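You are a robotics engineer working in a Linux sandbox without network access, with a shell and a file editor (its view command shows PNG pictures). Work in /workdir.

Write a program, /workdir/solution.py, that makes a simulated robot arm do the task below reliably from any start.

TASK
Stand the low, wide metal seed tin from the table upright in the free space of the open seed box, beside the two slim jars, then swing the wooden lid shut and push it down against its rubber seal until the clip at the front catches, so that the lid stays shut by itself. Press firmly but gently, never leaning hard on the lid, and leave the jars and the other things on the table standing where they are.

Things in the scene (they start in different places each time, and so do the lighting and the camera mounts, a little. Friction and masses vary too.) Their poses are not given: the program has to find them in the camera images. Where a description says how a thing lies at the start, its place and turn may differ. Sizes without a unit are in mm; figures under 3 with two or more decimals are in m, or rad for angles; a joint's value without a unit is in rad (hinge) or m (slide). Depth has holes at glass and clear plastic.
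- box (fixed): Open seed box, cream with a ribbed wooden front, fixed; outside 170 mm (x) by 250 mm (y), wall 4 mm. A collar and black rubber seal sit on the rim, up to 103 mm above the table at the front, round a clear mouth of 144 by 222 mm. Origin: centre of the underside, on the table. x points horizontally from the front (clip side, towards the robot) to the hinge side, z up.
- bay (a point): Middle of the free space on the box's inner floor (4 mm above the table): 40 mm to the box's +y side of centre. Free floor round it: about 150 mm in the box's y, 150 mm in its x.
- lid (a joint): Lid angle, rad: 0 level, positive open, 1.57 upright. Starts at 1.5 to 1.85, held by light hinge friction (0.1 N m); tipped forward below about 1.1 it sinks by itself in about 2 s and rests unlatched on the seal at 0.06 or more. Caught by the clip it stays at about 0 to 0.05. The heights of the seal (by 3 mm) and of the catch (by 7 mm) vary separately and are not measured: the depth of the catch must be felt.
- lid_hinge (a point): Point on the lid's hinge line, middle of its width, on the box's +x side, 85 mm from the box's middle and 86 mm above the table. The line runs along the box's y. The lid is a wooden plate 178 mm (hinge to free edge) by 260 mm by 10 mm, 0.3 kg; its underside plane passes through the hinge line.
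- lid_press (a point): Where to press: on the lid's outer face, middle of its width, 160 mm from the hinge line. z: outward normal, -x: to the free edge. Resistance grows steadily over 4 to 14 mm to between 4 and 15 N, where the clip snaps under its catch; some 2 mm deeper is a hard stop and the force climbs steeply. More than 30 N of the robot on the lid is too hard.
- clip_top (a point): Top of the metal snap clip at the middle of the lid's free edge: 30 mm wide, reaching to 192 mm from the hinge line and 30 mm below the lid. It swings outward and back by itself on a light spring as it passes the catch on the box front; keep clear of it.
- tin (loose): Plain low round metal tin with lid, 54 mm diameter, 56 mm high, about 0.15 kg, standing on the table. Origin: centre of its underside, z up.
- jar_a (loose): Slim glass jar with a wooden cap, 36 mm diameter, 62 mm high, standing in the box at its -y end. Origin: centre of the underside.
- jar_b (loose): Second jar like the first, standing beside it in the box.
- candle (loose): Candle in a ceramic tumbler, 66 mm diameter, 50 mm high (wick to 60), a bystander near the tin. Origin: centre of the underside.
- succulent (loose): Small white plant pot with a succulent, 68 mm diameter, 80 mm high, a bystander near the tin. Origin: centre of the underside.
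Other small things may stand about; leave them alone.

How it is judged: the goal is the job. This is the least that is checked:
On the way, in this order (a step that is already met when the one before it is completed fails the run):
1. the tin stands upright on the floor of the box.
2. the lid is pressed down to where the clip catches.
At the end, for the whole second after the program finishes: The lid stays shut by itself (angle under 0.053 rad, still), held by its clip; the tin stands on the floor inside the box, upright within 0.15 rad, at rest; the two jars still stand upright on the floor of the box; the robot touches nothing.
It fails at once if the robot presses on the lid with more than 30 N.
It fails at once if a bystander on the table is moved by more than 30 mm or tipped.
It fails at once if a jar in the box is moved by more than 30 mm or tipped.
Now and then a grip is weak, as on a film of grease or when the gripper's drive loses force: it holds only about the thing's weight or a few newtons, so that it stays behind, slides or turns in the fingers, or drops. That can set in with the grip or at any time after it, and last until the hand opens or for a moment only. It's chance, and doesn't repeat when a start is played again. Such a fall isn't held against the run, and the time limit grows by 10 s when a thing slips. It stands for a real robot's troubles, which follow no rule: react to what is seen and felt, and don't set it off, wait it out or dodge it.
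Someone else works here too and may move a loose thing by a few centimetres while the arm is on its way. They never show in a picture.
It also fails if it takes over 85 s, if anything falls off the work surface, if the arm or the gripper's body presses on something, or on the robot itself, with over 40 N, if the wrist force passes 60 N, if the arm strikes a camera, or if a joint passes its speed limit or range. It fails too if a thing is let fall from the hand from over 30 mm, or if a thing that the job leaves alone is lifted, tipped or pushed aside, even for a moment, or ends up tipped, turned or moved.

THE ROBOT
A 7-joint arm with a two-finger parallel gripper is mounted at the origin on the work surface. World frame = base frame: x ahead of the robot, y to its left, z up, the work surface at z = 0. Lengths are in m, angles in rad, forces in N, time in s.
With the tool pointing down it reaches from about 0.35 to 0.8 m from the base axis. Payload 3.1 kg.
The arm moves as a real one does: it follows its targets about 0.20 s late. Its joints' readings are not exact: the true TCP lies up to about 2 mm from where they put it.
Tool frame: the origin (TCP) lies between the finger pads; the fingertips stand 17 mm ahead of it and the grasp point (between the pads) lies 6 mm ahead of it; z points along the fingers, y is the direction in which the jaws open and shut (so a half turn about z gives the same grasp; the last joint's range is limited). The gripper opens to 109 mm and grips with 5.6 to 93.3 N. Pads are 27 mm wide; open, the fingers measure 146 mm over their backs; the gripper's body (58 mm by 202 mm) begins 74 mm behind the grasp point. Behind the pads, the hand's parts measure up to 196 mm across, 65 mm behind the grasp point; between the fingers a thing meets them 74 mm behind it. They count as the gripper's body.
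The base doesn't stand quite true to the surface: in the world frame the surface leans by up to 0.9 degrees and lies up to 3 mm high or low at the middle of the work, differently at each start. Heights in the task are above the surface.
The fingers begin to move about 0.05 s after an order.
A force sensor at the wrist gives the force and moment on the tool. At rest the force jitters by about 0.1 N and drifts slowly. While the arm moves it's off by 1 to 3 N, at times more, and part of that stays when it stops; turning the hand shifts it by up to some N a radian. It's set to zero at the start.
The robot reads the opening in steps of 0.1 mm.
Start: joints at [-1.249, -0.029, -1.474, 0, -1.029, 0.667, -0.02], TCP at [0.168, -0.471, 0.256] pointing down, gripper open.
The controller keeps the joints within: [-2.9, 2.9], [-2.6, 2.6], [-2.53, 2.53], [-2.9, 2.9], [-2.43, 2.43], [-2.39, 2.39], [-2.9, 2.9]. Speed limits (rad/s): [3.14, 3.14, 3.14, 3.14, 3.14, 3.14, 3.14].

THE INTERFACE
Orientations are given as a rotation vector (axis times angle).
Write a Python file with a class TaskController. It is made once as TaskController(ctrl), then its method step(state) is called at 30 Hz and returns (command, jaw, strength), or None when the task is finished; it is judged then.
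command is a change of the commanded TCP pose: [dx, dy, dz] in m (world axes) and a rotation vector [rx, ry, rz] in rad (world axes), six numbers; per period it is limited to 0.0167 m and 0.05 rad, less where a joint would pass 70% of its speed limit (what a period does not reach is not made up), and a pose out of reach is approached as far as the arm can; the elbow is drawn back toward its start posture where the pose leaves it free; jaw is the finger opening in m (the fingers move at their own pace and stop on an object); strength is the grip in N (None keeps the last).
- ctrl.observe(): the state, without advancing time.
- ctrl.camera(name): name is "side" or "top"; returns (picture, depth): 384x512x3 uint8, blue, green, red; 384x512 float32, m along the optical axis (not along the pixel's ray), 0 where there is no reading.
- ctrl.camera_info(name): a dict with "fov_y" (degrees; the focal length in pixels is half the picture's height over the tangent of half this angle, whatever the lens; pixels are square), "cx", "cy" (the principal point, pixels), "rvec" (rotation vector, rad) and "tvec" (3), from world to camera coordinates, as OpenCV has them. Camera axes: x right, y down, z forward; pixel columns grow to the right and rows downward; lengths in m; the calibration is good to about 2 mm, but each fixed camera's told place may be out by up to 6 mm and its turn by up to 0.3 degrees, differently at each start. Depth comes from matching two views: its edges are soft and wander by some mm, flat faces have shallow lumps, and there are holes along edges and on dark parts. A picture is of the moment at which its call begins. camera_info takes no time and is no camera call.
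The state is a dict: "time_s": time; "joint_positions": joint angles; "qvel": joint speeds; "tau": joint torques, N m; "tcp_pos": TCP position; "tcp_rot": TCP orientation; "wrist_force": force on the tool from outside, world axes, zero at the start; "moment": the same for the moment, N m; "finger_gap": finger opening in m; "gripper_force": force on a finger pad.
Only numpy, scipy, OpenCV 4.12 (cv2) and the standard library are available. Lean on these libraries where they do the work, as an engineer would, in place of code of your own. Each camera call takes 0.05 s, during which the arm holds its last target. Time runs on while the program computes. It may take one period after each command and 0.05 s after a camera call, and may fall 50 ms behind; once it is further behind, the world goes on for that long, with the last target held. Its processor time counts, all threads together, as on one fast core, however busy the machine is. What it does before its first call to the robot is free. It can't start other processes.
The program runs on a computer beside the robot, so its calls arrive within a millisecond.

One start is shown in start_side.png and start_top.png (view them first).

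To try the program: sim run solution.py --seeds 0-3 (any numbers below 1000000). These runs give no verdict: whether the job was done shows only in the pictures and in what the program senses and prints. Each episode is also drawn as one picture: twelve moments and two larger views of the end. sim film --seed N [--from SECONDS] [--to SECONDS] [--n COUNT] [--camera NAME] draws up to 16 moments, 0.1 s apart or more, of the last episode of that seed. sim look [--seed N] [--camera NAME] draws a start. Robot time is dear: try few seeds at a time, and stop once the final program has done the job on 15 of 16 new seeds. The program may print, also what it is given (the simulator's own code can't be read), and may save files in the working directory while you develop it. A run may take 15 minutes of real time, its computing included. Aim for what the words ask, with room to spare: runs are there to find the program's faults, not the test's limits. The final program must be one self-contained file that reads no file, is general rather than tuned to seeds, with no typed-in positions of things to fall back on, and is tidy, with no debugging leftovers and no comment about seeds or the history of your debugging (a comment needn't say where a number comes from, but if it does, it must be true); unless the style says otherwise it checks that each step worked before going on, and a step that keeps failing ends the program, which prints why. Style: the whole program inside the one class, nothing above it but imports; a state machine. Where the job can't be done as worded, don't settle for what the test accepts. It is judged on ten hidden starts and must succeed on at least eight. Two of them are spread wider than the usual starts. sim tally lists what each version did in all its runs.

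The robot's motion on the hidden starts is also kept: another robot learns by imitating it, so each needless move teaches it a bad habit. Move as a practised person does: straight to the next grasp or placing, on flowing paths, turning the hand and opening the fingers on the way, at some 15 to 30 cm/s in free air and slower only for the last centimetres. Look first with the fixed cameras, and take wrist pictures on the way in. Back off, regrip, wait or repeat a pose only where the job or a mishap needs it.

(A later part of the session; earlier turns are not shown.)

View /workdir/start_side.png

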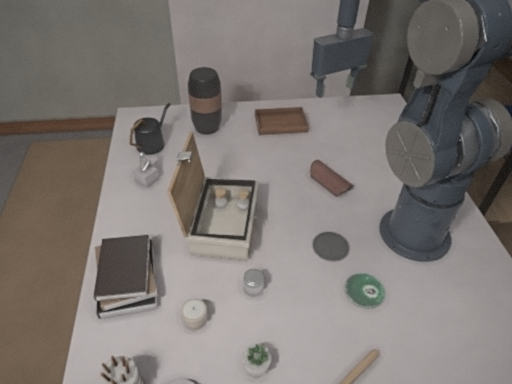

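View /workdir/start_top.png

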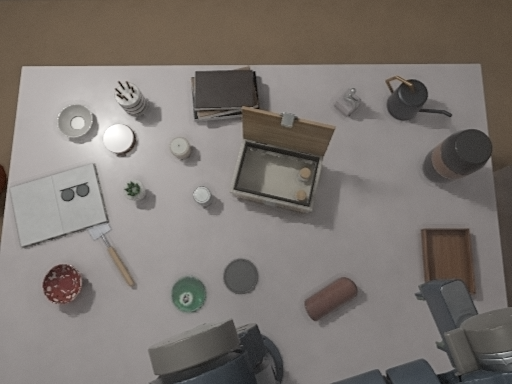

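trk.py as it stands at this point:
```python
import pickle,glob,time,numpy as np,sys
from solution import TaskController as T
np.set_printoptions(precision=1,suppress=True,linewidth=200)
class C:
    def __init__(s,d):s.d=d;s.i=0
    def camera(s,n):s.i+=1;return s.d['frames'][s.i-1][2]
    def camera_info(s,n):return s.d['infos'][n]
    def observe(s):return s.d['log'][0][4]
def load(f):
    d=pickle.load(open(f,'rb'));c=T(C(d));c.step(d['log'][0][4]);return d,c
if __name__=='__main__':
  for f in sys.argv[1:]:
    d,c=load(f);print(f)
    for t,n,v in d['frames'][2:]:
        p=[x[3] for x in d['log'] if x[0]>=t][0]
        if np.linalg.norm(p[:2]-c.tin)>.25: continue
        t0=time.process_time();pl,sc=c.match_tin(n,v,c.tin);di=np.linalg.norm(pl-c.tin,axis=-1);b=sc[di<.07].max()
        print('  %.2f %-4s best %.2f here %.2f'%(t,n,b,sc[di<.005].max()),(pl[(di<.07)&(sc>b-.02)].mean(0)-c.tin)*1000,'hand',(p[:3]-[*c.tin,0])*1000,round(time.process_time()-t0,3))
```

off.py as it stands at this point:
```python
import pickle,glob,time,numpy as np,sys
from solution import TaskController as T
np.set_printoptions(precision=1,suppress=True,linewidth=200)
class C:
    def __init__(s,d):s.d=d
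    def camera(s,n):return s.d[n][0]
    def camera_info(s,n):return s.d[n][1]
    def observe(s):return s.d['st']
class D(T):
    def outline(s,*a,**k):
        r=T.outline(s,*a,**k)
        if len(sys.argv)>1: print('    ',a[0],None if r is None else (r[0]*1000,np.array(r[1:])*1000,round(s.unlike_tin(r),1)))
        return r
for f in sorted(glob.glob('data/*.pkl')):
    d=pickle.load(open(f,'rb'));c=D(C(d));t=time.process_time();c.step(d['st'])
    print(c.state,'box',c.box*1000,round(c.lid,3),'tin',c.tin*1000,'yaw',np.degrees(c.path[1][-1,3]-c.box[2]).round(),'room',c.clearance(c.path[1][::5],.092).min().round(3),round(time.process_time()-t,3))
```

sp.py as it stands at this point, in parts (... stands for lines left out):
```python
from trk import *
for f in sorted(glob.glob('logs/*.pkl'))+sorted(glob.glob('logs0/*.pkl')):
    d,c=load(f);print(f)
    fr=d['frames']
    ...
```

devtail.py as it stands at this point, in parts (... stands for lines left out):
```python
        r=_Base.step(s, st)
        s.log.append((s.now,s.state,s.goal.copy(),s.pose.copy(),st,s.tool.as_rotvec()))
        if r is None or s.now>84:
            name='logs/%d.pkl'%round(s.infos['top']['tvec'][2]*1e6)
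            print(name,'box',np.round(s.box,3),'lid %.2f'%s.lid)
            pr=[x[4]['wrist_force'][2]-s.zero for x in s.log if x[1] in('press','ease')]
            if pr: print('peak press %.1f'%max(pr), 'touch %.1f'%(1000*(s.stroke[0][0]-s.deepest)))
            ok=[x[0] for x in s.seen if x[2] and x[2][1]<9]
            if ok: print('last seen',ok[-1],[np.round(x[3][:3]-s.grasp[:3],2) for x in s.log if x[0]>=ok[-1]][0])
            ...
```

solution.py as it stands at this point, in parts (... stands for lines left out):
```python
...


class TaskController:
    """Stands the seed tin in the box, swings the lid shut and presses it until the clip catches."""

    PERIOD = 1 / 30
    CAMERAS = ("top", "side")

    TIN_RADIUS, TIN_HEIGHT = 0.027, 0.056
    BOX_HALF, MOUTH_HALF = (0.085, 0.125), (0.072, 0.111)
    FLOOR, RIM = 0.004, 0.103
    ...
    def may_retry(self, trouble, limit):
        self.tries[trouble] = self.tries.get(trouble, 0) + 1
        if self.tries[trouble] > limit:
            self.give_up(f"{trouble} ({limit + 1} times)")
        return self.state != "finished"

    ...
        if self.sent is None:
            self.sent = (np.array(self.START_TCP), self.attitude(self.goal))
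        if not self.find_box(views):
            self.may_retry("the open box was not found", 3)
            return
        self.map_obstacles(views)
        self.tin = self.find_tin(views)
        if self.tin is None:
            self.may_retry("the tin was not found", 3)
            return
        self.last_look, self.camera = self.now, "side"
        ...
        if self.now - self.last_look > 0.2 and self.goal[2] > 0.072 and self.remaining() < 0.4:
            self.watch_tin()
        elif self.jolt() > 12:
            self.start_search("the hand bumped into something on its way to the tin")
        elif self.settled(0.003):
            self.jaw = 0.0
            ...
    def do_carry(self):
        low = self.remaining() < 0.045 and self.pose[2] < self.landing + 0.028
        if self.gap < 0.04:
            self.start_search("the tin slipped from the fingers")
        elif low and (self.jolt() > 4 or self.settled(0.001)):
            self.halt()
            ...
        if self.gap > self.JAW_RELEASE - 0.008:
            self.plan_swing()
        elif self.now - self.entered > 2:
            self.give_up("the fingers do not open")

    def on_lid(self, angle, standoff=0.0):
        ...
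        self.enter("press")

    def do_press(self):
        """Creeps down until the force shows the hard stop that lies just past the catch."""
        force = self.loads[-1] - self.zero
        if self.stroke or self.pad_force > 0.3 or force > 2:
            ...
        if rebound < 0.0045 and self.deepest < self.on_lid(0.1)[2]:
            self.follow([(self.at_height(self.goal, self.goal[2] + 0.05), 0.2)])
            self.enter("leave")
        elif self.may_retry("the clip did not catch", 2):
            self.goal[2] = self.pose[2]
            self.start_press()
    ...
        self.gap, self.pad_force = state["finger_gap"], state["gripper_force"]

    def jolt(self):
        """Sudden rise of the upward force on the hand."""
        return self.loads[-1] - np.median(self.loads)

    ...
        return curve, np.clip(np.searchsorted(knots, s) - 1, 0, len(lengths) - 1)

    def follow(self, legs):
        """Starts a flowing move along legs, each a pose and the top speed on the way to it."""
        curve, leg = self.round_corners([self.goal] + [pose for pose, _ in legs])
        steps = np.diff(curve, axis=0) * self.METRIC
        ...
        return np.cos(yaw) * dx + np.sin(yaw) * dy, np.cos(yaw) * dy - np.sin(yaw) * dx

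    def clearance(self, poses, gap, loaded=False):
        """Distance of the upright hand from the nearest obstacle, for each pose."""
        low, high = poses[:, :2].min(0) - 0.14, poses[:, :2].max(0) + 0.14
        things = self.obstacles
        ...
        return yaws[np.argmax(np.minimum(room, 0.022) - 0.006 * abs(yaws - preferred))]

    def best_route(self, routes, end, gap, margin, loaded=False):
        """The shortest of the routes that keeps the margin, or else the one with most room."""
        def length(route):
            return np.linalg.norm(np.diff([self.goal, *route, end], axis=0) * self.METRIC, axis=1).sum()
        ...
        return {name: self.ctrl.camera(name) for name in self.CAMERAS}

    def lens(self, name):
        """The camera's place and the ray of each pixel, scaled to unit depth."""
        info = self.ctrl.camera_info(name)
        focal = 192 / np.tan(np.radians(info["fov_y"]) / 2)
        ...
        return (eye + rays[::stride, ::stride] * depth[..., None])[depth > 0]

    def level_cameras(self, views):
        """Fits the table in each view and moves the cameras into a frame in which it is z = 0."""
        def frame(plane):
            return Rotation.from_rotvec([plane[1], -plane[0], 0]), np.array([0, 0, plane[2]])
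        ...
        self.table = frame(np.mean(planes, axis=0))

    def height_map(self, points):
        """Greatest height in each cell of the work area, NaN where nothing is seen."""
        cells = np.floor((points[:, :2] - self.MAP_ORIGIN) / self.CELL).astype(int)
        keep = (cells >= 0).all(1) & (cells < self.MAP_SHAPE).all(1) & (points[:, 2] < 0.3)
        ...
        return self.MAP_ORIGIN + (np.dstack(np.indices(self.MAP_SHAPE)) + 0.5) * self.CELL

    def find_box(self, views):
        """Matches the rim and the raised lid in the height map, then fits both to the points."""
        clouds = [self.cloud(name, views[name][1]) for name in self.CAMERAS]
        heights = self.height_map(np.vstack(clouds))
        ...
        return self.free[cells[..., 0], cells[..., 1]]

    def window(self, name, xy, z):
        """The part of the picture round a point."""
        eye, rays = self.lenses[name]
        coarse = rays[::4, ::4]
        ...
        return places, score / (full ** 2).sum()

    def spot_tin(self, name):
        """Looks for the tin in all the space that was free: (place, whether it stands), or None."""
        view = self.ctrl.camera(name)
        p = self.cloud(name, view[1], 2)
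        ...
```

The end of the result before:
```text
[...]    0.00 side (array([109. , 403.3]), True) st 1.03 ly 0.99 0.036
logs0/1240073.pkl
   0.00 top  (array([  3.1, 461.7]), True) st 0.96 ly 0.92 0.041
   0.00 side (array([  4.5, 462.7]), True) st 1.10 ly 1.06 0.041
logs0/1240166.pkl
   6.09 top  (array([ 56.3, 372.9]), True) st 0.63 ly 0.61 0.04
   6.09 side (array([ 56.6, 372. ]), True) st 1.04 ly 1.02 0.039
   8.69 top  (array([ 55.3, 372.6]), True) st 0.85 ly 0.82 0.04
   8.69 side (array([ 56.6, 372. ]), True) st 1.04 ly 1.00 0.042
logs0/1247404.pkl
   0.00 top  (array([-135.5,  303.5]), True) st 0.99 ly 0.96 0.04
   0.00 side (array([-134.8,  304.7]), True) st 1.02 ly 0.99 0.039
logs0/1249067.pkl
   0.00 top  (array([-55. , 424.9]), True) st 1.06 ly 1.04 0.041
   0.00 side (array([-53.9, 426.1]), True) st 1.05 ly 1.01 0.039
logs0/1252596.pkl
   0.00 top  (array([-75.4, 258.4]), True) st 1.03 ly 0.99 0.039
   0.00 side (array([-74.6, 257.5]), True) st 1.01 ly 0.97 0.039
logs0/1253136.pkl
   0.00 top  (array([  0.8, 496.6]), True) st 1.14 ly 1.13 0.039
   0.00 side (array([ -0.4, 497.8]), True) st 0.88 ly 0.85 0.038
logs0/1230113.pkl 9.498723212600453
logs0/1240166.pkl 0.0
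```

```bash
cd /workdir; python3 - <<'E'
import pickle,glob,numpy as np
o=[]
for f in glob.glob('logs0/*.pkl'):
    L=pickle.load(open(f,'rb'))['log'];P=np.array([(x[3][2],x[4]['wrist_force'][2],x[4]['gripper_force']) for x in L if x[1]=='press']);E=[x for x in L if x[1]=='leave']
    if len(P) and any(x[1]=='ease' for x in L):
        z0=np.median(P[P[:,2]<.1][-6:,1]);z=E[0][3][2];o.append((round(np.interp(z,P[::-1,0],P[::-1,1])-z0,1),round((P[P[:,2]>.3][0,0]-z)*1000,1)))
print(np.array(sorted(o)).T)
E
cat > solution.py <<'E'
from collections import deque

import cv2
import numpy as np
from scipy import ndimage
from scipy.optimize import least_squares
from scipy.spatial.transform import Rotation


class TaskController:
    """Stands the seed tin in the box, swings the lid shut and presses it until the clip catches.

    States: survey, reach, grip, carry, release, swing, press, ease, leave; after a mishap also
    regrip and search. All geometry is in a frame whose z = 0 is the table as the cameras see it.
    A pose is (x, y, z, yaw of the jaw axis, pitch about the jaw axis).
    """

    PERIOD = 1 / 30
    CAMERAS = ("top", "side")

    # The things, in the box's frame where they belong to it.
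    TIN_RADIUS, TIN_HEIGHT = 0.027, 0.056
    BOX_HALF, MOUTH_HALF = (0.085, 0.125), (0.072, 0.111)
    FLOOR, RIM = 0.004, 0.103
    HINGE_X, HINGE_Z = 0.085, 0.086
    LID_LENGTH, LID_HALF_WIDTH, LID_THICKNESS, LID_WIDEST = 0.178, 0.130, 0.010, 1.85
    CLIP_REACH, CLIP_DROP, CLIP_HALF_WIDTH = 0.192, 0.030, 0.015
    BAY = (-0.012, 0.040)  # a little towards the front, so that the hand clears the open lid's clip

    # The robot.
    START_TCP, ASIDE = (0.168, -0.471, 0.256), (0.30, -0.35)
    LAG, EASY_REACH, WRIST_TURN = 0.22, 0.74, 2.4
    TIP, PAD_HALF, FINGER = 0.017, 0.0135, 0.0185

    # The motion.
    GRASP_Z, HOVER_Z, CARRY_Z, OVER_LID_Z = 0.048, 0.120, 0.185, 0.312
    JAW_WIDE, JAW_NARROW, GRIP = 0.098, 0.074, 18.0
    FAST, ACCEL = 0.28, 0.7
    METRIC = np.array([1, 1, 1, 0.2, 0.2])  # path length per unit of each pose coordinate
    PRESS_RADIUS, PRESS_LIMIT = 0.155, 17.5

    # The height map of the work area.
    CELL, MAP_ORIGIN, MAP_SHAPE = 0.006, np.array([0.2, -0.55]), (120, 190)

    def __init__(self, ctrl):
        self.ctrl = ctrl
        self.state, self.entered, self.now = "survey", 0.0, 0.0
        self.tries = {}
        self.lenses, self.camera, self.last_look = {}, "side", 0.0
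        self.table = (Rotation.identity(), np.zeros(3))
        self.cells = self.MAP_ORIGIN + (np.dstack(np.indices(self.MAP_SHAPE)) + 0.5) * self.CELL
        self.jaw = self.JAW_WIDE
        self.goal = self.sent = self.path = None
        self.speed, self.heading, self.moved = 0.0, np.zeros(5), 0.0
        self.trail, self.loads = deque(maxlen=16), deque(maxlen=9)

    # ---------------------------------------------------------------- state machine

    def step(self, state):
        self.sense(state)
        getattr(self, "do_" + self.state)()
        if self.state == "finished":
            return None
        return self.command(), self.jaw, self.GRIP

    def enter(self, state):
        self.state, self.entered = state, self.now

    def give_up(self, why):
        print("Stopping:", why)
        self.enter("finished")

    def may_retry(self, trouble, limit=3):
        self.tries[trouble] = self.tries.get(trouble, 0) + 1
        if self.tries[trouble] > limit:
            self.give_up(f"{trouble} ({limit + 1} times)")
        return self.state != "finished"

    def do_survey(self):
        views = {name: self.ctrl.camera(name) for name in self.CAMERAS}
        self.level_cameras(views)
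        self.sense(self.ctrl.observe())
        lean, origin = self.table
        self.goal = np.r_[lean.inv().apply(self.START_TCP - origin), self.pose[3:]]
        if self.sent is None:
            self.sent = (np.array(self.START_TCP), self.attitude(self.goal))
        if not self.find_box(views):
            self.may_retry("the open box was not found")
            return
        heights = np.nan_to_num(np.fmin(*(self.height_map(self.cloud(name, views[name])) for name in views)))
        if not self.find_tin(views, heights):
            self.may_retry("the tin was not found")
            return
        self.map_obstacles(heights)
        self.start_reach(self.square)

    def start_reach(self, preferred_yaw):
        for self.jaw in (self.JAW_WIDE, self.JAW_NARROW):
            self.grasp, room = self.choose_grasp(preferred_yaw)
            if room > 0.01:
                break
        if room < 0.001:
            self.give_up("there is no room for the hand round the tin")
            return
        routes = []
        for hover_z in (self.HOVER_Z, 0.17, 0.23, self.OVER_LID_Z):
            hover = self.at_height(self.grasp, hover_z)
            routes.append([hover])
            for share in (0.0, 0.4, 0.6, 0.8):
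                via = self.goal + share * (hover - self.goal)
                routes += [[self.at_height(via, z), hover] for z in (0.22, 0.27, 0.32) if z > via[2]]
        route = self.best_route(routes, self.grasp, self.jaw, 0.025)
        self.follow([(pose, self.FAST) for pose in route]
                    + [(self.at_height(self.grasp, 0.08), 0.18), (self.grasp, 0.1)])
        self.enter("reach")

    def do_reach(self):
        if self.jolt() > 12:
            self.recover("the hand bumped into something on its way to the tin")
        elif self.now - self.last_look > 0.2 and self.goal[2] > 0.072 and self.remaining() < 0.4:
            if self.tin_has_moved():
                self.start_reach(self.grasp[3])
        elif self.settled(0.003):
            self.start_grip()

    def start_grip(self):
        self.jaw = 0.0
        self.enter("grip")

    def do_grip(self):
        on_tin = abs(self.gap - 2 * self.TIN_RADIUS) < 0.005
        if on_tin and self.pad_force > 0.8 * self.GRIP:
            self.start_carry()
        elif self.now - self.entered > 0.6:
            if not on_tin:
                self.recover("the fingers missed the tin")
            elif self.may_retry("the grip was weak"):
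                self.jaw = self.JAW_NARROW
                self.enter("regrip")

    def do_regrip(self):
        if self.opened():
            self.start_grip()

    def opened(self):
        if self.gap > self.JAW_NARROW - 0.008:
            return True
        if self.now - self.entered > 3:
            self.give_up("the fingers do not open")
        return False

    def start_carry(self):
        lifted, above = self.at_height(self.goal, self.CARRY_Z), self.in_box(*self.BAY, self.CARRY_Z)
        routes = [[lifted, above]]
        for x in (self.BAY[0], -0.05):
            for y in (0.16, 0.21, 0.26):
                for share in (0, 0.5, 1):
                    via = self.in_box(x, y, self.CARRY_Z)
                    via[3] += share * (lifted[3] - via[3])
                    routes.append([lifted, via, above])
        routes.append([self.at_height(pose, self.OVER_LID_Z + 0.04) for pose in (lifted, above)])
        route = self.best_route(routes, self.at_height(above, 0.13), self.gap, 0.02, loaded=True)
        self.follow([(pose, self.FAST) for pose in route]
                    + [(self.at_height(above, self.GRASP_Z + self.FLOOR + rise), speed)
                       for rise, speed in ((0.028, 0.18), (0.007, 0.05), (-0.007, 0.016))])
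        self.enter("carry")

    def do_carry(self):
        height = self.pose[2] - self.GRASP_Z - self.FLOOR
        touched = self.jolt() > 4
        if self.gap < 0.04:
            self.recover("the tin slipped from the fingers")
        elif self.remaining() < 0.045 and height < 0.028 and (touched or self.settled(0.001)):
            self.felt_standing = touched and abs(height) < 0.005
            self.halt()
            self.jaw = self.JAW_NARROW
            self.enter("release")

    def do_release(self):
        """A tin that met the floor at the expected height stands; any other is looked at first."""
        if self.opened():
            if self.felt_standing:
                self.start_swing()
            else:
                self.start_search()

    def recover(self, trouble):
        if self.may_retry(trouble):
            self.halt()
            self.jaw = max(self.jaw, self.JAW_NARROW)
            self.start_search()

    def start_search(self):
        self.sightings, self.camera, self.aside = [], "side", False
        self.follow([(self.at_height(self.goal, self.OVER_LID_Z), 0.22)])
        self.enter("search")

    def do_search(self):
        """Rises, and moves out of the view if need be, until the tin is seen at rest."""
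        if self.pose[2] < 0.16 or self.now - self.last_look < 0.2:
            return
        sighting = self.spot_tin()
        if sighting is not None:
            place, standing = sighting
            self.sightings = [(p, s) for p, s in self.sightings if s == standing and np.hypot(*(p - place)) < 0.008]
            self.sightings.append(sighting)
            if standing and len(self.sightings) >= 2:
                self.tin = np.mean([p for p, _ in self.sightings], axis=0)
                if self.over_box(self.tin):
                    self.start_swing()
                else:
                    self.start_reach(self.goal[3])
                return
            if len(self.sightings) >= 5:
                self.give_up("the tin fell and lies on its side; the lid is left open")
                return
        if self.now - self.moved > 5:
            self.give_up("the tin is not to be seen standing anywhere; the lid is left open")
        elif self.now - self.moved > 0.5 and not self.aside and sighting is None:
            self.aside = True
            self.follow([(np.array([*self.ASIDE, self.OVER_LID_Z, self.square, 0]), self.FAST)])

    def start_swing(self):
        """Reaches over the lid, the open fingers astride its clip, and draws it down along its arc."""
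        self.jaw = self.JAW_NARROW
        behind = self.on_lid(self.lid, 0.025)
        if np.hypot(*(self.goal - self.in_box(*self.BAY, 0))[:2]) < 0.005 and abs(self.goal[3] - self.square) < 0.05:
            legs = [(self.in_box(0.015, 0.01, self.OVER_LID_Z), self.FAST)]
            if self.goal[2] < 0.15:
                legs.insert(0, (self.at_height(self.goal, 0.15), 0.22))
        else:
            legs = [(self.at_height(self.goal, self.OVER_LID_Z), self.FAST),
                    (self.in_box(0, 0, self.OVER_LID_Z), self.FAST)]
        legs += [(self.at_height(behind, self.OVER_LID_Z), self.FAST), (behind, 0.18)]
        legs += [(self.on_lid(angle), 0.16) for angle in np.linspace(self.lid - 0.15, 0.3, 8)]
        self.follow(legs + [(self.on_lid(0.16), 0.08)])
        self.enter("swing")

    def do_swing(self):
        if self.remaining() > 0:
            return
        if self.lid_is_down():
            self.zero, self.stroke = np.median(self.loads), []
            self.enter("press")
        elif self.may_retry("the lid did not come down", 1):
            self.lid = self.LID_WIDEST
            self.start_swing()

    def do_press(self):
        """Creeps down until the force shows the hard stop that lies just past the catch."""
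        force = self.loads[-1] - self.zero
        if self.stroke or self.pad_force > 0.3 or force > 2:
            self.stroke.append((self.pose[2], force))
            speed = 0.006 - 0.00024 * np.clip(force, 0, 15)
        else:
            self.zero += 0.2 * force
            speed = 0.014
        self.goal[2] -= speed * self.PERIOD
        last_half_mm = [f for z, f in self.stroke if z < self.pose[2] + 0.0005]
        if force > self.PRESS_LIMIT or (len(self.stroke) > 8 and force - min(last_half_mm, default=force) > 4):
            self.deepest = self.goal[2] = self.pose[2]
            self.enter("ease")
        elif self.pose[2] < self.on_lid(-0.1)[2] or self.now - self.entered > 15:
            self.give_up("the lid's stop was not felt")

    def do_ease(self):
        """Lets go slowly: a caught lid stays behind at the catch, a loose one rises with the seal."""
        self.deepest = min(self.deepest, self.pose[2])
        self.goal[2] += 0.012 * self.PERIOD
        rebound = self.pose[2] - self.deepest
        if self.loads[-1] - self.zero > 1.2 and rebound < 0.02:
            return
        seal_force = max((f for z, f in self.stroke if z >= self.pose[2]), default=0)
        if rebound < 0.0045 and seal_force > 2:
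            self.follow([(self.at_height(self.goal, self.goal[2] + 0.05), 0.2)])
            self.enter("leave")
        elif self.may_retry("the clip did not catch", 2):
            self.goal[2] = self.pose[2]
            self.stroke.append((self.pose[2], 0.0))
            self.enter("press")

    def do_leave(self):
        if self.settled(0.005):
            self.enter("finished")

    # ---------------------------------------------------------------- motion

    @staticmethod
    def attitude(pose):
        return Rotation.from_euler("ZYX", [pose[3] + np.pi / 2, pose[4], np.pi])

    @staticmethod
    def at_height(pose, z):
        return np.r_[pose[:2], z, pose[3:]]

    def sense(self, state):
        lean, origin = self.table
        self.dt, self.now = state["time_s"] - self.now, state["time_s"]
        self.tool = lean.inv() * Rotation.from_rotvec(state["tcp_rot"])
        axis = self.tool.apply([0, 1, 0])
        self.pose = np.array([*lean.inv().apply(state["tcp_pos"] - origin), np.arctan2(axis[1], axis[0]), 0])
        self.loads.append(state["wrist_force"][2])
        self.gap, self.pad_force = state["finger_gap"], state["gripper_force"]

    def jolt(self):
        """Sudden rise of the upward force on the hand."""
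        return self.loads[-1] - np.median(self.loads)

    def round_corners(self, poses, radius=0.06):
        """Densely sampled curve along the poses with rounded corners, and the leg each sample is on."""
        poses = np.array(poses)
        lengths = np.maximum(np.linalg.norm(np.diff(poses, axis=0) * self.METRIC, axis=1), 1e-9)
        knots = np.r_[0, np.cumsum(lengths)]
        s = np.linspace(0, knots[-1], int(knots[-1] / 0.002) + 3)
        curve = np.column_stack([np.interp(s, knots, column) for column in poses.T])
        headings = np.diff(poses, axis=0) / lengths[:, None]
        for i in range(1, len(poses) - 1):
            r = min(radius, lengths[i - 1] / 2, lengths[i] / 2)
            curve += np.outer(np.maximum(r - abs(s - knots[i]), 0) ** 2 / (4 * r), headings[i] - headings[i - 1])
        return curve, np.clip(np.searchsorted(knots, s) - 1, 0, len(lengths) - 1)

    def follow(self, legs):
        """Starts a flowing move along legs, each a pose and the top speed on the way to it."""
        curve, leg = self.round_corners([self.goal] + [pose for pose, _ in legs])
        steps = np.diff(curve, axis=0) * self.METRIC
        ds = np.maximum(np.linalg.norm(steps, axis=1), 1e-9)
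        headings = steps / ds[:, None]
        bend = np.linalg.norm(np.diff(headings, axis=0), axis=1) / ds[1:]
        limit = np.array([speed for _, speed in legs])[leg]
        limit[1:-1] = np.minimum(limit[1:-1], np.sqrt(1.5 * self.ACCEL / (bend + 1e-6)))
        limit[-1] = 0.01
        s = np.r_[0, np.cumsum(ds)]
        braking = np.minimum.accumulate((limit ** 2 + 2 * self.ACCEL * s)[::-1])[::-1]
        self.path, self.progress = (s, curve, np.sqrt(braking - 2 * self.ACCEL * s)), 0.0
        self.speed *= max(self.heading @ headings[0], 0)
        self.moved = self.now

    def remaining(self):
        return 0.0 if self.path is None else self.path[0][-1] - self.progress

    def settled(self, tolerance):
        near = np.linalg.norm(self.pose[:3] - self.goal[:3]) < tolerance
        return self.remaining() == 0 and (near or self.now - self.moved > 0.8)

    def halt(self):
        self.path, self.speed = None, 0.0
        self.goal[2] = max(self.goal[2], self.pose[2])

    def advance(self):
        """Moves the goal one period along the path."""
        if self.remaining() == 0:
            self.speed = 0.0
            return
        s, curve, limit = self.path
        self.speed = min(self.speed + self.ACCEL * self.PERIOD, np.interp(self.progress, s, limit))
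        self.progress = min(self.progress + min(self.speed * max(self.dt, self.PERIOD), 0.016), s[-1])
        goal = np.array([np.interp(self.progress, s, column) for column in curve.T])
        change = (goal - self.goal) * self.METRIC
        self.goal, self.heading, self.moved = goal, change / (np.linalg.norm(change) + 1e-12), self.now

    def resync(self):
        """Corrects the record of the commanded pose by what the arm did not carry out."""
        self.trail.append(np.r_[self.now, self.goal])
        if len(self.trail) < self.trail.maxlen:
            return
        trail = np.array(self.trail)
        expected = np.array([np.interp(self.now - self.LAG, trail[:, 0], column) for column in trail.T[1:]])
        spread = np.ptp(trail[:, 1:], axis=0)
        off = self.pose[:3] - expected[:3]
        twist = (self.tool * self.attitude(expected).inv()).as_rotvec()
        position, rotation = self.sent
        if np.linalg.norm(off) > 0.004 + 0.15 * np.linalg.norm(spread[:3]):
            position = position + 0.06 * off
        if np.linalg.norm(twist) > 0.015 + 0.15 * spread[3:].sum():
            rotation = Rotation.from_rotvec(0.06 * twist) * rotation
        self.sent = (position, rotation)

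    def command(self):
        self.advance()
        self.resync()
        lean, origin = self.table
        position, rotation = self.sent
        shift = lean.apply(self.goal[:3]) + origin - position
        turn = (lean * self.attitude(self.goal) * rotation.inv()).as_rotvec()
        shift *= min(1, 0.0166 / (np.linalg.norm(shift) + 1e-12))
        turn *= min(1, 0.0499 / (np.linalg.norm(turn) + 1e-12))
        self.sent = (position + shift, Rotation.from_rotvec(turn) * rotation)
        return np.r_[shift, turn]

    # ---------------------------------------------------------------- planning

    @staticmethod
    def relative(points, x, y, yaw):
        dx, dy = points[..., 0] - x, points[..., 1] - y
        return np.cos(yaw) * dx + np.sin(yaw) * dy, np.cos(yaw) * dy - np.sin(yaw) * dx

    def in_box(self, x, y, z):
        """Pose at a point of the box's frame, the jaws along the hinge."""
        c, s = np.cos(self.box[2]), np.sin(self.box[2])
        return np.array([self.box[0] + c * x - s * y, self.box[1] + s * x + c * y, z, self.square, 0.0])

    def over_box(self, point):
        return bool(np.all(np.abs(self.relative(point, *self.box)) < self.BOX_HALF))

    def lid_point(self, angle, radius, out):
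        """Box x and z of a point at a radius from the hinge and a distance out from the lid's underside."""
        c, s = np.cos(angle), np.sin(angle)
        return self.HINGE_X - radius * c + out * s, self.HINGE_Z + radius * s + out * c

    def on_lid(self, angle, standoff=0.0):
        """Pose with the fingertips on the lid's outer face; far out the hand leans to extend its reach."""
        x, z = self.lid_point(angle, self.PRESS_RADIUS, self.LID_THICKNESS + standoff)
        pose = self.in_box(x + self.PAD_HALF * min(1, angle), 0, z + self.TIP)
        pose[4] = np.clip((np.hypot(*pose[:2]) - self.EASY_REACH) / 0.3, 0, 0.35)
        return pose

    def clearance(self, poses, gap, loaded=False):
        """Distance of the upright hand from the nearest obstacle, for each pose."""
        low, high = poses[:, :2].min(0) - 0.14, poses[:, :2].max(0) + 0.14
        things = self.obstacles
        things = things[(things[:, :2] > low).all(1) & (things[:, :2] < high).all(1)
                        & (things[:, 2] > poses[:, 2].min() - 0.09)]
        x, y, z, yaw, _ = poses.T[:, :, None].astype(np.float32)
        along, across = np.abs(self.relative(things, x, y, yaw))
        # Half length, half width and height of the underside: fingers, body, wrist, and the tin.
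        parts = [(gap / 2 + self.FINGER, self.PAD_HALF, -self.TIP), (0.101, 0.029, 0.059), (0.04, 0.04, 0.15)]
        if loaded:
            parts.append((self.TIN_RADIUS, self.TIN_RADIUS, -self.GRASP_Z))
        squares = [np.maximum(along - length, 0) ** 2 + np.maximum(across - width, 0) ** 2
                   + np.maximum(z + bottom - things[:, 2], 0) ** 2 for length, width, bottom in parts]
        return np.sqrt(np.min(squares, axis=(0, 2), initial=1.0))

    def choose_grasp(self, preferred_yaw):
        """The grasp that best combines room for the hand with little turning, and its room."""
        yaws = preferred_yaw + np.radians(np.arange(-90, 91, 7.5))
        yaws = yaws[abs(np.arctan2(self.tin[1], self.tin[0]) + np.pi / 2 - yaws) < self.WRIST_TURN]
        grasps = np.array([[*self.tin, self.GRASP_Z, yaw, 0] for yaw in yaws])
        room = self.clearance(grasps, self.jaw)
        best = np.argmax(np.minimum(room, 0.022) - 0.006 * abs(yaws - preferred_yaw) + (room > 0.002))
        return grasps[best], room[best]

    def best_route(self, routes, end, gap, margin, loaded=False):
        """The shortest of the routes that keeps the margin, or else the one with most room."""
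        def length(route):
            return np.linalg.norm(np.diff([self.goal, *route, end], axis=0) * self.METRIC, axis=1).sum()

        margin = min(margin, 0.9 * self.clearance(np.array([self.goal, end]), gap, loaded).min())
        routes, rooms = sorted(routes, key=length), []
        for route in routes:
            curve = self.round_corners([self.goal, *route, end])[0]
            rooms.append(self.clearance(curve[::10], gap, loaded).min())
            if rooms[-1] >= margin:
                break
        return routes[int(np.argmax(rooms))]

    def map_obstacles(self, heights):
        """Lists obstacles as columns (x, y, top), the box from its model, and marks the free cells."""
        half_x, half_y = self.BOX_HALF
        model = [(x, side * y, self.RIM) for x in np.linspace(-half_x, half_x, 12)
                 for y in (half_y, self.MOUTH_HALF[1]) for side in (-1, 1)]
        model += [(-x, y, self.RIM) for x in (half_x, self.MOUTH_HALF[0]) for y in np.linspace(-half_y, half_y, 16)]
        lid = [(radius, out, y) for radius in np.linspace(0, self.LID_LENGTH, 4) for out in (0, self.LID_THICKNESS)
               for y in np.linspace(-self.LID_HALF_WIDTH, self.LID_HALF_WIDTH, 16)]
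        lid += [(self.CLIP_REACH, out, side * self.CLIP_HALF_WIDTH)
                for out in np.linspace(-self.CLIP_DROP, self.LID_THICKNESS, 3) for side in (-1, 0, 1)]
        for radius, out, y in lid:
            x, z = self.lid_point(self.lid, radius, out)
            model.append((x, y, z))

        x, y = self.relative(self.cells, *self.box)
        back = max(half_x, self.lid_point(self.lid, self.LID_LENGTH, 0)[0])
        on_box = (x > -half_x - 0.02) & (x < back + 0.035) & (abs(y) < half_y + 0.02)
        on_hand = (np.linalg.norm(self.cells - self.pose[:2], axis=-1) < 0.14) & (heights > 0.1)
        taken = (heights > 0.02) & (np.linalg.norm(self.cells - self.tin, axis=-1) > self.TIN_RADIUS + 0.015)
        seen = taken & ~on_box & ~on_hand
        self.obstacles = np.vstack([np.c_[self.cells[seen], heights[seen]],
                                    [self.in_box(*point)[:3] for point in model]]).astype(np.float32)
        walls = abs(np.maximum(abs(x) - half_x, abs(y) - half_y)) < self.CELL
        self.free = ~ndimage.binary_dilation(taken | walls)

    # ---------------------------------------------------------------- perception

    def lens(self, name):
        """The camera's place and the ray of each pixel, scaled to unit depth."""
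        info = self.ctrl.camera_info(name)
        focal = 192 / np.tan(np.radians(info["fov_y"]) / 2)
        v, u = np.mgrid[:384, :512]
        rays = np.dstack([(u - info["cx"]) / focal, (v - info["cy"]) / focal, np.ones(u.shape)])
        rotation = Rotation.from_rotvec(info["rvec"]).as_matrix()
        return -np.asarray(info["tvec"]) @ rotation, (rays @ rotation).astype(np.float32)

    def cloud(self, name, view, stride=1):
        eye, rays = self.lenses[name]
        depth = view[1][::stride, ::stride]
        return (eye + rays[::stride, ::stride] * depth[..., None])[depth > 0]

    def level_cameras(self, views):
        """Fits the table in each view and moves the cameras into a frame in which it is z = 0."""
        def frame(plane):
            return Rotation.from_rotvec([plane[1], -plane[0], 0]), np.array([0, 0, plane[2]])

        planes = []
        for name, view in views.items():
            self.lenses[name] = eye, rays = self.lens(name)
            p = self.cloud(name, view, 4)
            p = p[(abs(p[:, 0] - 0.5) < 0.3) & (abs(p[:, 1]) < 0.5) & (abs(p[:, 2]) < 0.03)]
            design, flat = np.c_[p[:, :2], np.ones(len(p))], np.ones(len(p), bool)
            for tolerance in (0.012, 0.007, 0.005, 0.005):
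                plane = np.linalg.lstsq(design[flat], p[flat, 2], rcond=None)[0]
                flat = abs(design @ plane - p[:, 2]) < tolerance
            lean, origin = frame(plane)
            self.lenses[name] = (eye - origin) @ lean.as_matrix(), rays @ lean.as_matrix().astype(np.float32)
            planes.append(plane)
        self.table = frame(np.mean(planes, axis=0))

    def cell_of(self, points):
        """Map indices of the points, and which of the points lie on the map."""
        index = np.floor((points[..., :2] - self.MAP_ORIGIN) / self.CELL).astype(int)
        clipped = np.clip(index, 0, np.subtract(self.MAP_SHAPE, 1))
        return (clipped[..., 0], clipped[..., 1]), (index == clipped).all(-1)

    def height_map(self, points):
        """Greatest height in each cell of the work area, NaN where nothing is seen."""
        index, on_map = self.cell_of(points)
        heights = np.full(self.MAP_SHAPE, -1.0)
        np.maximum.at(heights, index, np.where(on_map & (points[:, 2] < 0.3), points[:, 2], -1.0))
        return np.where(heights > -1, heights, np.nan)

    def is_free(self, points):
        index, on_map = self.cell_of(points)
        return self.free[index] & on_map

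    def find_box(self, views):
        """Matches the rim and the raised lid in the height map, then fits both to the points."""
        clouds = [self.cloud(name, views[name]) for name in self.CAMERAS]
        heights = self.height_map(np.vstack(clouds))
        layers = np.float32([(heights > 0.07) & (heights < 0.115), ~(heights > 0.07), heights > 0.13])
        patch = np.dstack(np.mgrid[-28:29, -28:29]) * self.CELL
        best, guess = 1.8, None
        for yaw in np.radians(np.arange(-60, 61, 6)):
            x, y = self.relative(patch, 0, 0, yaw)
            y = abs(y)
            rim = ((abs(x) < self.BOX_HALF[0]) & (y < self.BOX_HALF[1])
                   & ((x < -self.MOUTH_HALF[0]) | (y > self.MOUTH_HALF[1])))
            hollow = (abs(x) < 0.06) & (y < 0.1)
            lid = (x > 0.075) & (x < 0.11) & (y < self.BOX_HALF[1])
            score = sum(weight * cv2.filter2D(layer, -1, kernel / kernel.sum(), borderType=cv2.BORDER_CONSTANT)
                        for layer, kernel, weight in zip(layers, (rim, hollow, lid), (1, 1, 0.5)))
            if score.max() > best:
                best, guess = score.max(), [*self.cells.reshape(-1, 2)[score.argmax()], yaw]
        if guess is None:
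            return False

        rims = []
        for p in clouds:
            p = p[p[:, 2] > 0.07]
            x, y = self.relative(p, *guess)
            rim_z = np.interp(x, (-self.BOX_HALF[0], self.HINGE_X), (self.RIM, self.HINGE_Z))
            front_or_side = (x > -0.1) & (x < 0.06) & (abs(y) < 0.14) & ((x < -0.055) | (abs(y) > 0.095))
            rims.append(p[front_or_side & (abs(y) > 0.025) & (abs(p[:, 2] - rim_z) < 0.012)])
        p = clouds[0][clouds[0][:, 2] > 0.115]
        x, y = self.relative(p, *guess)
        underside = p[(abs(x - 0.1) < 0.055) & (abs(y) < 0.115) & (p[:, 2] < 0.235)]
        middle = np.add(self.BOX_HALF, self.MOUTH_HALF) / 2

        def misfit(q):
            """q: the box's x, y and yaw, the lid's angle, and half the offset between the two views."""
            errors = [q[4:]]
            for rim_points, sign in zip(rims, (1, -1)):
                x, y = self.relative(rim_points, *(q[:2] + sign * q[4:]), q[2])
                errors.append(np.maximum(-x - middle[0], abs(y) - middle[1]))
            x, _ = self.relative(underside, *(q[:2] + q[4:]), q[2])
            errors.append((x - self.HINGE_X) * np.sin(q[3]) + (underside[:, 2] - self.HINGE_Z) * np.cos(q[3]))
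            return np.concatenate(errors)

        fit = least_squares(misfit, [*guess, 1.68, 0, 0], loss="soft_l1", f_scale=0.005, x_scale=[1, 1, 8, 8, 1, 1]).x
        self.box, self.lid, self.square = fit[:3], fit[3], fit[2] + np.pi / 2
        return 1.2 < self.lid < 2.1

    def window(self, name, xy, z):
        """The part of the picture round a point."""
        eye, rays = self.lenses[name]
        coarse = rays[::4, ::4]
        miss = eye[:2] + coarse[..., :2] * ((z - eye[2]) / coarse[..., 2:]) - xy
        v, u = 4 * np.array(np.unravel_index(np.argmin((miss ** 2).sum(-1)), miss.shape[:2]))
        return np.s_[max(v - 44, 0):v + 45, max(u - 44, 0):u + 45]

    def rate_candidate(self, name, view, xy):
        """Centre of the free-standing thing near xy and how unlike the tin it is, or None."""
        eye, rays = self.lenses[name]
        level = 0.75 * self.TIN_HEIGHT
        window = self.window(name, xy, level)
        picture, depth, rays = view[0][window], view[1][window], rays[window]
        nearest = ndimage.distance_transform_edt(depth == 0, return_distances=False, return_indices=True)
        z = eye[2] + rays[..., 2] * depth[tuple(nearest)]
        spots = eye[:2] + rays[..., :2] * ((level - eye[2]) / rays[..., 2:])
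        raised = (z > self.TIN_HEIGHT / 2) & (z < 0.09)
        for reach in (0.03, 0.03, 0.035, 0.04, 0.04):
            distance = np.linalg.norm(spots - xy, axis=-1)
            body = raised & (distance < reach)
            if body.sum() < 30:
                return None
            xy = spots[body].mean(0)
        hidden = (z[distance < 0.036] > 0.09).sum() > 3
        cut_off = body[[0, -1]].any() or body[:, [0, -1]].any()
        crowded = raised[abs(distance - 0.048) < 0.006].mean() > 0.35
        if hidden or cut_off or crowded:
            return None

        # Seen at a slant, the outline of a cylinder's upper half is a disc drawn out by its side wall.
        slant = (xy - eye[:2]) / (eye[2] - level)
        wall = np.linalg.norm(slant) * self.TIN_HEIGHT / 2
        area = body.sum() * abs(np.linalg.det([np.gradient(spots, axis=k)[body].mean(0) for k in (0, 1)]))
        radius = (np.sqrt(wall ** 2 + np.pi * area) - wall) / np.pi
        top = np.linalg.norm(spots - xy - slant * self.TIN_HEIGHT / 4, axis=-1) < 0.017
        blue, green, red = picture[top].mean(0)
        deviations = [(radius - self.TIN_RADIUS) / 0.0014, (np.median(z[top]) - self.TIN_HEIGHT) / 0.002,
                      max(z[top].std() - 0.003, 0) / 0.001, (2 * green - red - blue) / (red + green + blue) / 0.03]
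        return xy, np.sum(np.square(deviations))

    def find_tin(self, views, heights):
        """Picks the tin among the round things of its height, and makes both cameras agree on its place."""
        tin_high = (abs(heights - self.TIN_HEIGHT) < 0.018).astype(float)
        response = ndimage.gaussian_filter(tin_high, 2.5) - ndimage.gaussian_filter(tin_high, 7)
        peaks = (response == ndimage.maximum_filter(response, 7)) & (response > 0.2)
        best, found = 10.0, None
        for xy in self.cells[peaks]:
            ratings = {name: self.rate_candidate(name, view, xy) for name, view in views.items()}
            ratings = {name: rating for name, rating in ratings.items() if rating is not None}
            if ratings and not self.over_box(xy):
                unlike = np.mean([rating[1] for rating in ratings.values()]) + 3 * (len(views) - len(ratings))
                if unlike < best:
                    best, found = unlike, ratings
        if found is None:
            return False
        self.tin = np.mean([centre for centre, _ in found.values()], axis=0)
        for name, (centre, _) in found.items():
            self.lenses[name][0][:2] += self.tin - centre
        return True

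    def match_tin(self, view, xy, reach, lying_along=None):
        """Slides a model of the tin over the heights seen within reach of xy.

        Returns the best place, its score (about 1 in full view) and the score at xy.
        Pixels on the robot and on known things count neither for nor against.
        """
        eye, rays = self.lenses[self.camera]
        window = self.window(self.camera, xy, self.TIN_HEIGHT / 2)
        depth, rays = view[1][window], rays[window]
        points = eye + rays * depth[..., None]
        base = self.FLOOR * self.over_box(xy)
        z = points[..., 2] - base
        tall = ndimage.binary_dilation((depth > 0) & (z > 0.075), iterations=3)
        usable = ((depth > 0) & ~tall & (self.is_free(points) | (z < 0.01))).astype(float)

        levels = np.linspace(0, self.TIN_HEIGHT, 15)[:, None, None]
        spots = eye[:2] + rays[..., :2] * ((base + levels - eye[2]) / rays[..., 2])[..., None]
        places = spots[len(spots) // 2]
        v, u = np.array(depth.shape) // 2
        along, across = self.relative(spots[:, v - 18:v + 19, u - 18:u + 19], *places[v, u], lying_along or 0.0)
        standing = inside = np.hypot(along, across) < self.TIN_RADIUS
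        if lying_along is not None:
            inside = (abs(along) < self.TIN_HEIGHT / 2) & (np.hypot(across, levels - self.TIN_RADIUS) < self.TIN_RADIUS)
        model, full = (ndimage.gaussian_filter((levels * solid).max(0), 1.2) for solid in (inside, standing))
        score = (2 * cv2.filter2D(usable * z, -1, model, borderType=cv2.BORDER_CONSTANT)
                 - cv2.filter2D(usable, -1, model ** 2, borderType=cv2.BORDER_CONSTANT)) / (full ** 2).sum()

        distance = np.linalg.norm(places - xy, axis=-1)
        if distance.min() > 0.005:
            return xy, 0.0, 0.0
        best = score[distance < reach].max()
        return places[(distance < reach) & (score > best - 0.02)].mean(0), best, score[distance <= 0.005].max()

    def look(self):
        self.last_look = self.now
        return self.ctrl.camera(self.camera)

    def change_camera(self):
        self.camera = "side" if self.camera == "top" else "top"

    def tin_has_moved(self):
        """Checks on the way that the tin still stands where it did, and notes its new place if not."""
        place, best, here = self.match_tin(self.look(), self.tin, 0.07)
        if best < 0.4:
            self.change_camera()
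        moved = best > 0.1 and best - here > 0.04
        if moved:
            self.tin = place
        return moved

    def spot_tin(self):
        """Looks for the tin in all the space that was free: (place, whether it stands), or None."""
        view = self.look()
        p = self.cloud(self.camera, view, 2)
        p = p[(p[:, 2] > 0.04) & (p[:, 2] < 0.068)]
        density = ndimage.gaussian_filter(np.isfinite(self.height_map(p[self.is_free(p)])).astype(float), 3)
        xy = self.cells.reshape(-1, 2)[density.argmax()]
        fits = [self.match_tin(view, xy, 0.03, axis) for axis in (None, *np.radians(np.arange(0, 180, 30)))]
        best = int(np.argmax([score for _, score, _ in fits]))
        if fits[best][1] > 0.6:
            return fits[best][0], best == 0
        self.change_camera()
        return None

    def lid_is_down(self):
        """Whether either camera sees the lid covering the box's mouth."""
        for name in ("side", "top"):
            p = self.cloud(name, self.ctrl.camera(name), 2)
            x, y = self.relative(p, *self.box)
            z = p[(x > -0.02) & (x < 0.05) & (abs(y) < 0.095), 2]
            if ((z > 0.085) & (z < 0.16)).sum() > 20 + (z < 0.07).sum():
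                return True
        return False
E
cat > devtail.py <<'E'

import pickle as _pk
_Base = TaskController
class TaskController(_Base):
    def __init__(s, ctrl):
        s.log=[]; s.frames=[]
        class W:
            observe=staticmethod(ctrl.observe); camera_info=staticmethod(ctrl.camera_info)
            def camera(w,n):
                r=ctrl.camera(n); s.frames.append((s.now,n,r)); return r
        _Base.__init__(s, W()); s.infos={n:ctrl.camera_info(n) for n in s.CAMERAS}; s.seq=[]
    def enter(s, st):
        s.seq.append('%s@%.1f'%(st,s.now))
        if st=='release': s.seq.append('(z%.1f)'%(1000*s.pose[2]))
        if s.state=='ease': s.seq.append('(rebound %.1f seal %.1f)'%(1000*(s.pose[2]-s.deepest),max([f for z,f in s.stroke if z>=s.pose[2]]+[0])))
        _Base.enter(s, st)
    def step(s, st):
        r=_Base.step(s, st)
        s.log.append((s.now,s.state,s.goal.copy(),s.pose.copy(),st,s.tool.as_rotvec()))
        if r is None or s.now>84:
            name='logs/%d.pkl'%round(s.infos['top']['tvec'][2]*1e6)
            print(' '.join(s.seq))
            pr=[x[4]['wrist_force'][2]-s.zero for x in s.log if x[1] in('press','ease')]
            pad=[x[4]['gripper_force'] for x in s.log if x[1]=='carry']
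            print(name,'box',np.round(s.box,3),'lid %.2f'%s.lid,'tin',np.round(s.tin,3),'peak press %.1f'%max(pr+[0]),'min pad %.1f'%min(pad+[99]),s.tries)
            _pk.dump(dict(log=s.log,box=s.box,lid=s.lid,frames=s.frames,infos=s.infos),open(name,'wb'))
            return None
        return r
E
cat > off.py <<'E'
from trk import *
class D(T):
    def find_tin(s,v,h):
        s.r=[];return T.find_tin(s,v,h)
    def rate_candidate(s,*a):
        r=T.rate_candidate(s,*a);s.r.append(r);return r
for f in sorted(glob.glob('logs*/*.pkl')):
    d=pickle.load(open(f,'rb'));c=D(C(d));t=time.process_time();c.step(d['log'][0][4]);t=time.process_time()-t
    sc=[]
    for a,b in zip(c.r[::2],c.r[1::2]):
        q=[x for x in(a,b) if x is not None]
        if q and not c.over_box(q[0][0]):sc.append((np.mean([x[1] for x in q])+3*(2-len(q)),len(q),np.linalg.norm(q[0][0]-c.tin)<.02))
    print(f,c.state,c.tin*1000,'tin',[(round(float(x[0]),1),x[1]) for x in sc if x[2]][:1],'rival %.1f'%min(x[0] for x in sc if not x[2]),'room',c.clearance(c.path[1][::5],c.jaw).min().round(3),c.jaw,round(t,2))
E
OMP_NUM_THREADS=1 python3 off.py; awk 'length>120' solution.py
```

```text
[[ 3.7  4.2  5.   5.1  5.2  5.8  6.2  6.6  6.9  7.2  7.3  7.3  7.4  8.4
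   8.4  8.9  9.2  9.8  9.8  9.9 10.9 11.4]
 [ 4.4  4.5  5.   4.7  5.9  6.4  6.8  7.7  7.4  8.8  7.5  8.   6.9  9.2
   9.7  9.9 10.2 10.5 11.  10.6 12.  12.5]]
logs/1198788.pkl reach [639.  240.6] tin [(2.4, 2)] rival 13.3 room 0.028 0.098 0.25
logs/1205140.pkl reach [602.4 266.5] tin [(1.1, 2)] rival 8.9 room 0.023 0.098 0.22
logs/1212173.pkl reach [560.4 205. ] tin [(0.6, 2)] rival 11.9 room 0.028 0.098 0.22
logs/1218200.pkl reach [436.1  73. ] tin [(0.9, 2)] rival 10.0 room 0.025 0.098 0.22
logs/1227522.pkl reach [657.7 222.2] tin [(0.8, 2)] rival 15.1 room 0.029 0.098 0.19
logs/1228224.pkl reach [539.2 325.3] tin [(1.6, 2)] rival 13.0 room 0.022 0.098 0.19
logs/1231249.pkl reach [566.7 186.4] tin [(1.7, 2)] rival 14.3 room 0.036 0.098 0.19
logs/1235779.pkl reach [560.4 198.2] tin [(2.9, 2)] rival 9.0 room 0.031 0.098 0.21
logs0/1206277.pkl reach [510.6 227.4] tin [(0.3, 2)] rival 11.7 room 0.042 0.098 0.2
logs0/1207813.pkl reach [560.6 257.2] tin [(0.4, 2)] rival 17.1 room 0.038 0.098 0.2
logs0/1209329.pkl reach [508.8 161.9] tin [(1.2, 2)] rival 12.0 room 0.038 0.098 0.19
logs0/1219347.pkl reach [384.5 288.1] tin [(0.3, 2)] rival 13.4 room 0.09 0.098 0.21
logs0/1221049.pkl reach [564.7 139.2] tin [(0.3, 2)] rival 13.4 room 0.019 0.098 0.19
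logs0/1221781.pkl reach [367.2 260.9] tin [(1.4, 2)] rival 4.2 room 0.034 0.098 0.2
logs0/1222421.pkl reach [553.7 235.8] tin [(1.3, 2)] rival 10.5 room 0.022 0.098 0.19
logs0/1223710.pkl reach [466.3 210.1] tin [(1.0, 2)] rival 13.7 room 0.065 0.098 0.2
logs0/1229359.pkl reach [570.9 342.5] tin [(0.4, 2)] rival 13.8 room 0.046 0.098 0.2
logs0/1230113.pkl reach [427.  329.9] tin [(2.4, 2)] rival 14.8 room 0.049 0.098 0.2
logs0/1231046.pkl reach [523.5 205.6] tin [(0.7, 2)] rival 16.6 room 0.025 0.098 0.2
logs0/1232380.pkl reach [466.2 137.3] tin [(2.7, 2)] rival 11.9 room 0.023 0.098 0.21
logs0/1232411.pkl reach [686.3 113.9] tin [(0.2, 2)] rival 9.7 room 0.027 0.098 0.22
logs0/1233146.pkl reach [528.4 260.3] tin [(0.2, 2)] rival 16.6 room 0.028 0.098 0.19
logs0/1235005.pkl reach [477.3 244.4] tin [(1.5, 2)] rival 10.7 room 0.024 0.098 0.2
logs0/1235506.pkl reach [526.4 244.5] tin [(1.0, 2)] rival 14.1 room 0.023 0.098 0.2
logs0/1235843.pkl reach [551.3  86.4] tin [(0.4, 2)] rival 12.8 room 0.028 0.098 0.21
logs0/1236727.pkl reach [512.5 323.7] tin [(1.0, 2)] rival 11.4 room 0.022 0.098 0.2
logs0/1236730.pkl reach [645.1 294.5] tin [(0.3, 2)] rival 8.3 room 0.039 0.098 0.21
logs0/1240073.pkl reach [582.3 253.9] tin [(0.6, 2)] rival 14.0 room 0.04 0.098 0.2
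logs0/1240166.pkl reach [530.8 180.7] tin [(0.1, 2)] rival 11.6 room 0.033 0.098 0.2
logs0/1247404.pkl reach [522.1 238. ] tin [(0.2, 2)] rival 12.9 room 0.025 0.098 0.2
logs0/1249067.pkl reach [361.  284.8] tin [(0.7, 2)] rival 11.8 room 0.062 0.098 0.19
logs0/1252596.pkl reach [580.1 196.3] tin [(1.1, 2)] rival 18.3 room 0.032 0.098 0.2
logs0/1253136.pkl reach [486.5 186.4] tin [(2.4, 2)] rival 10.5 room 0.044 0.098 0.19
```

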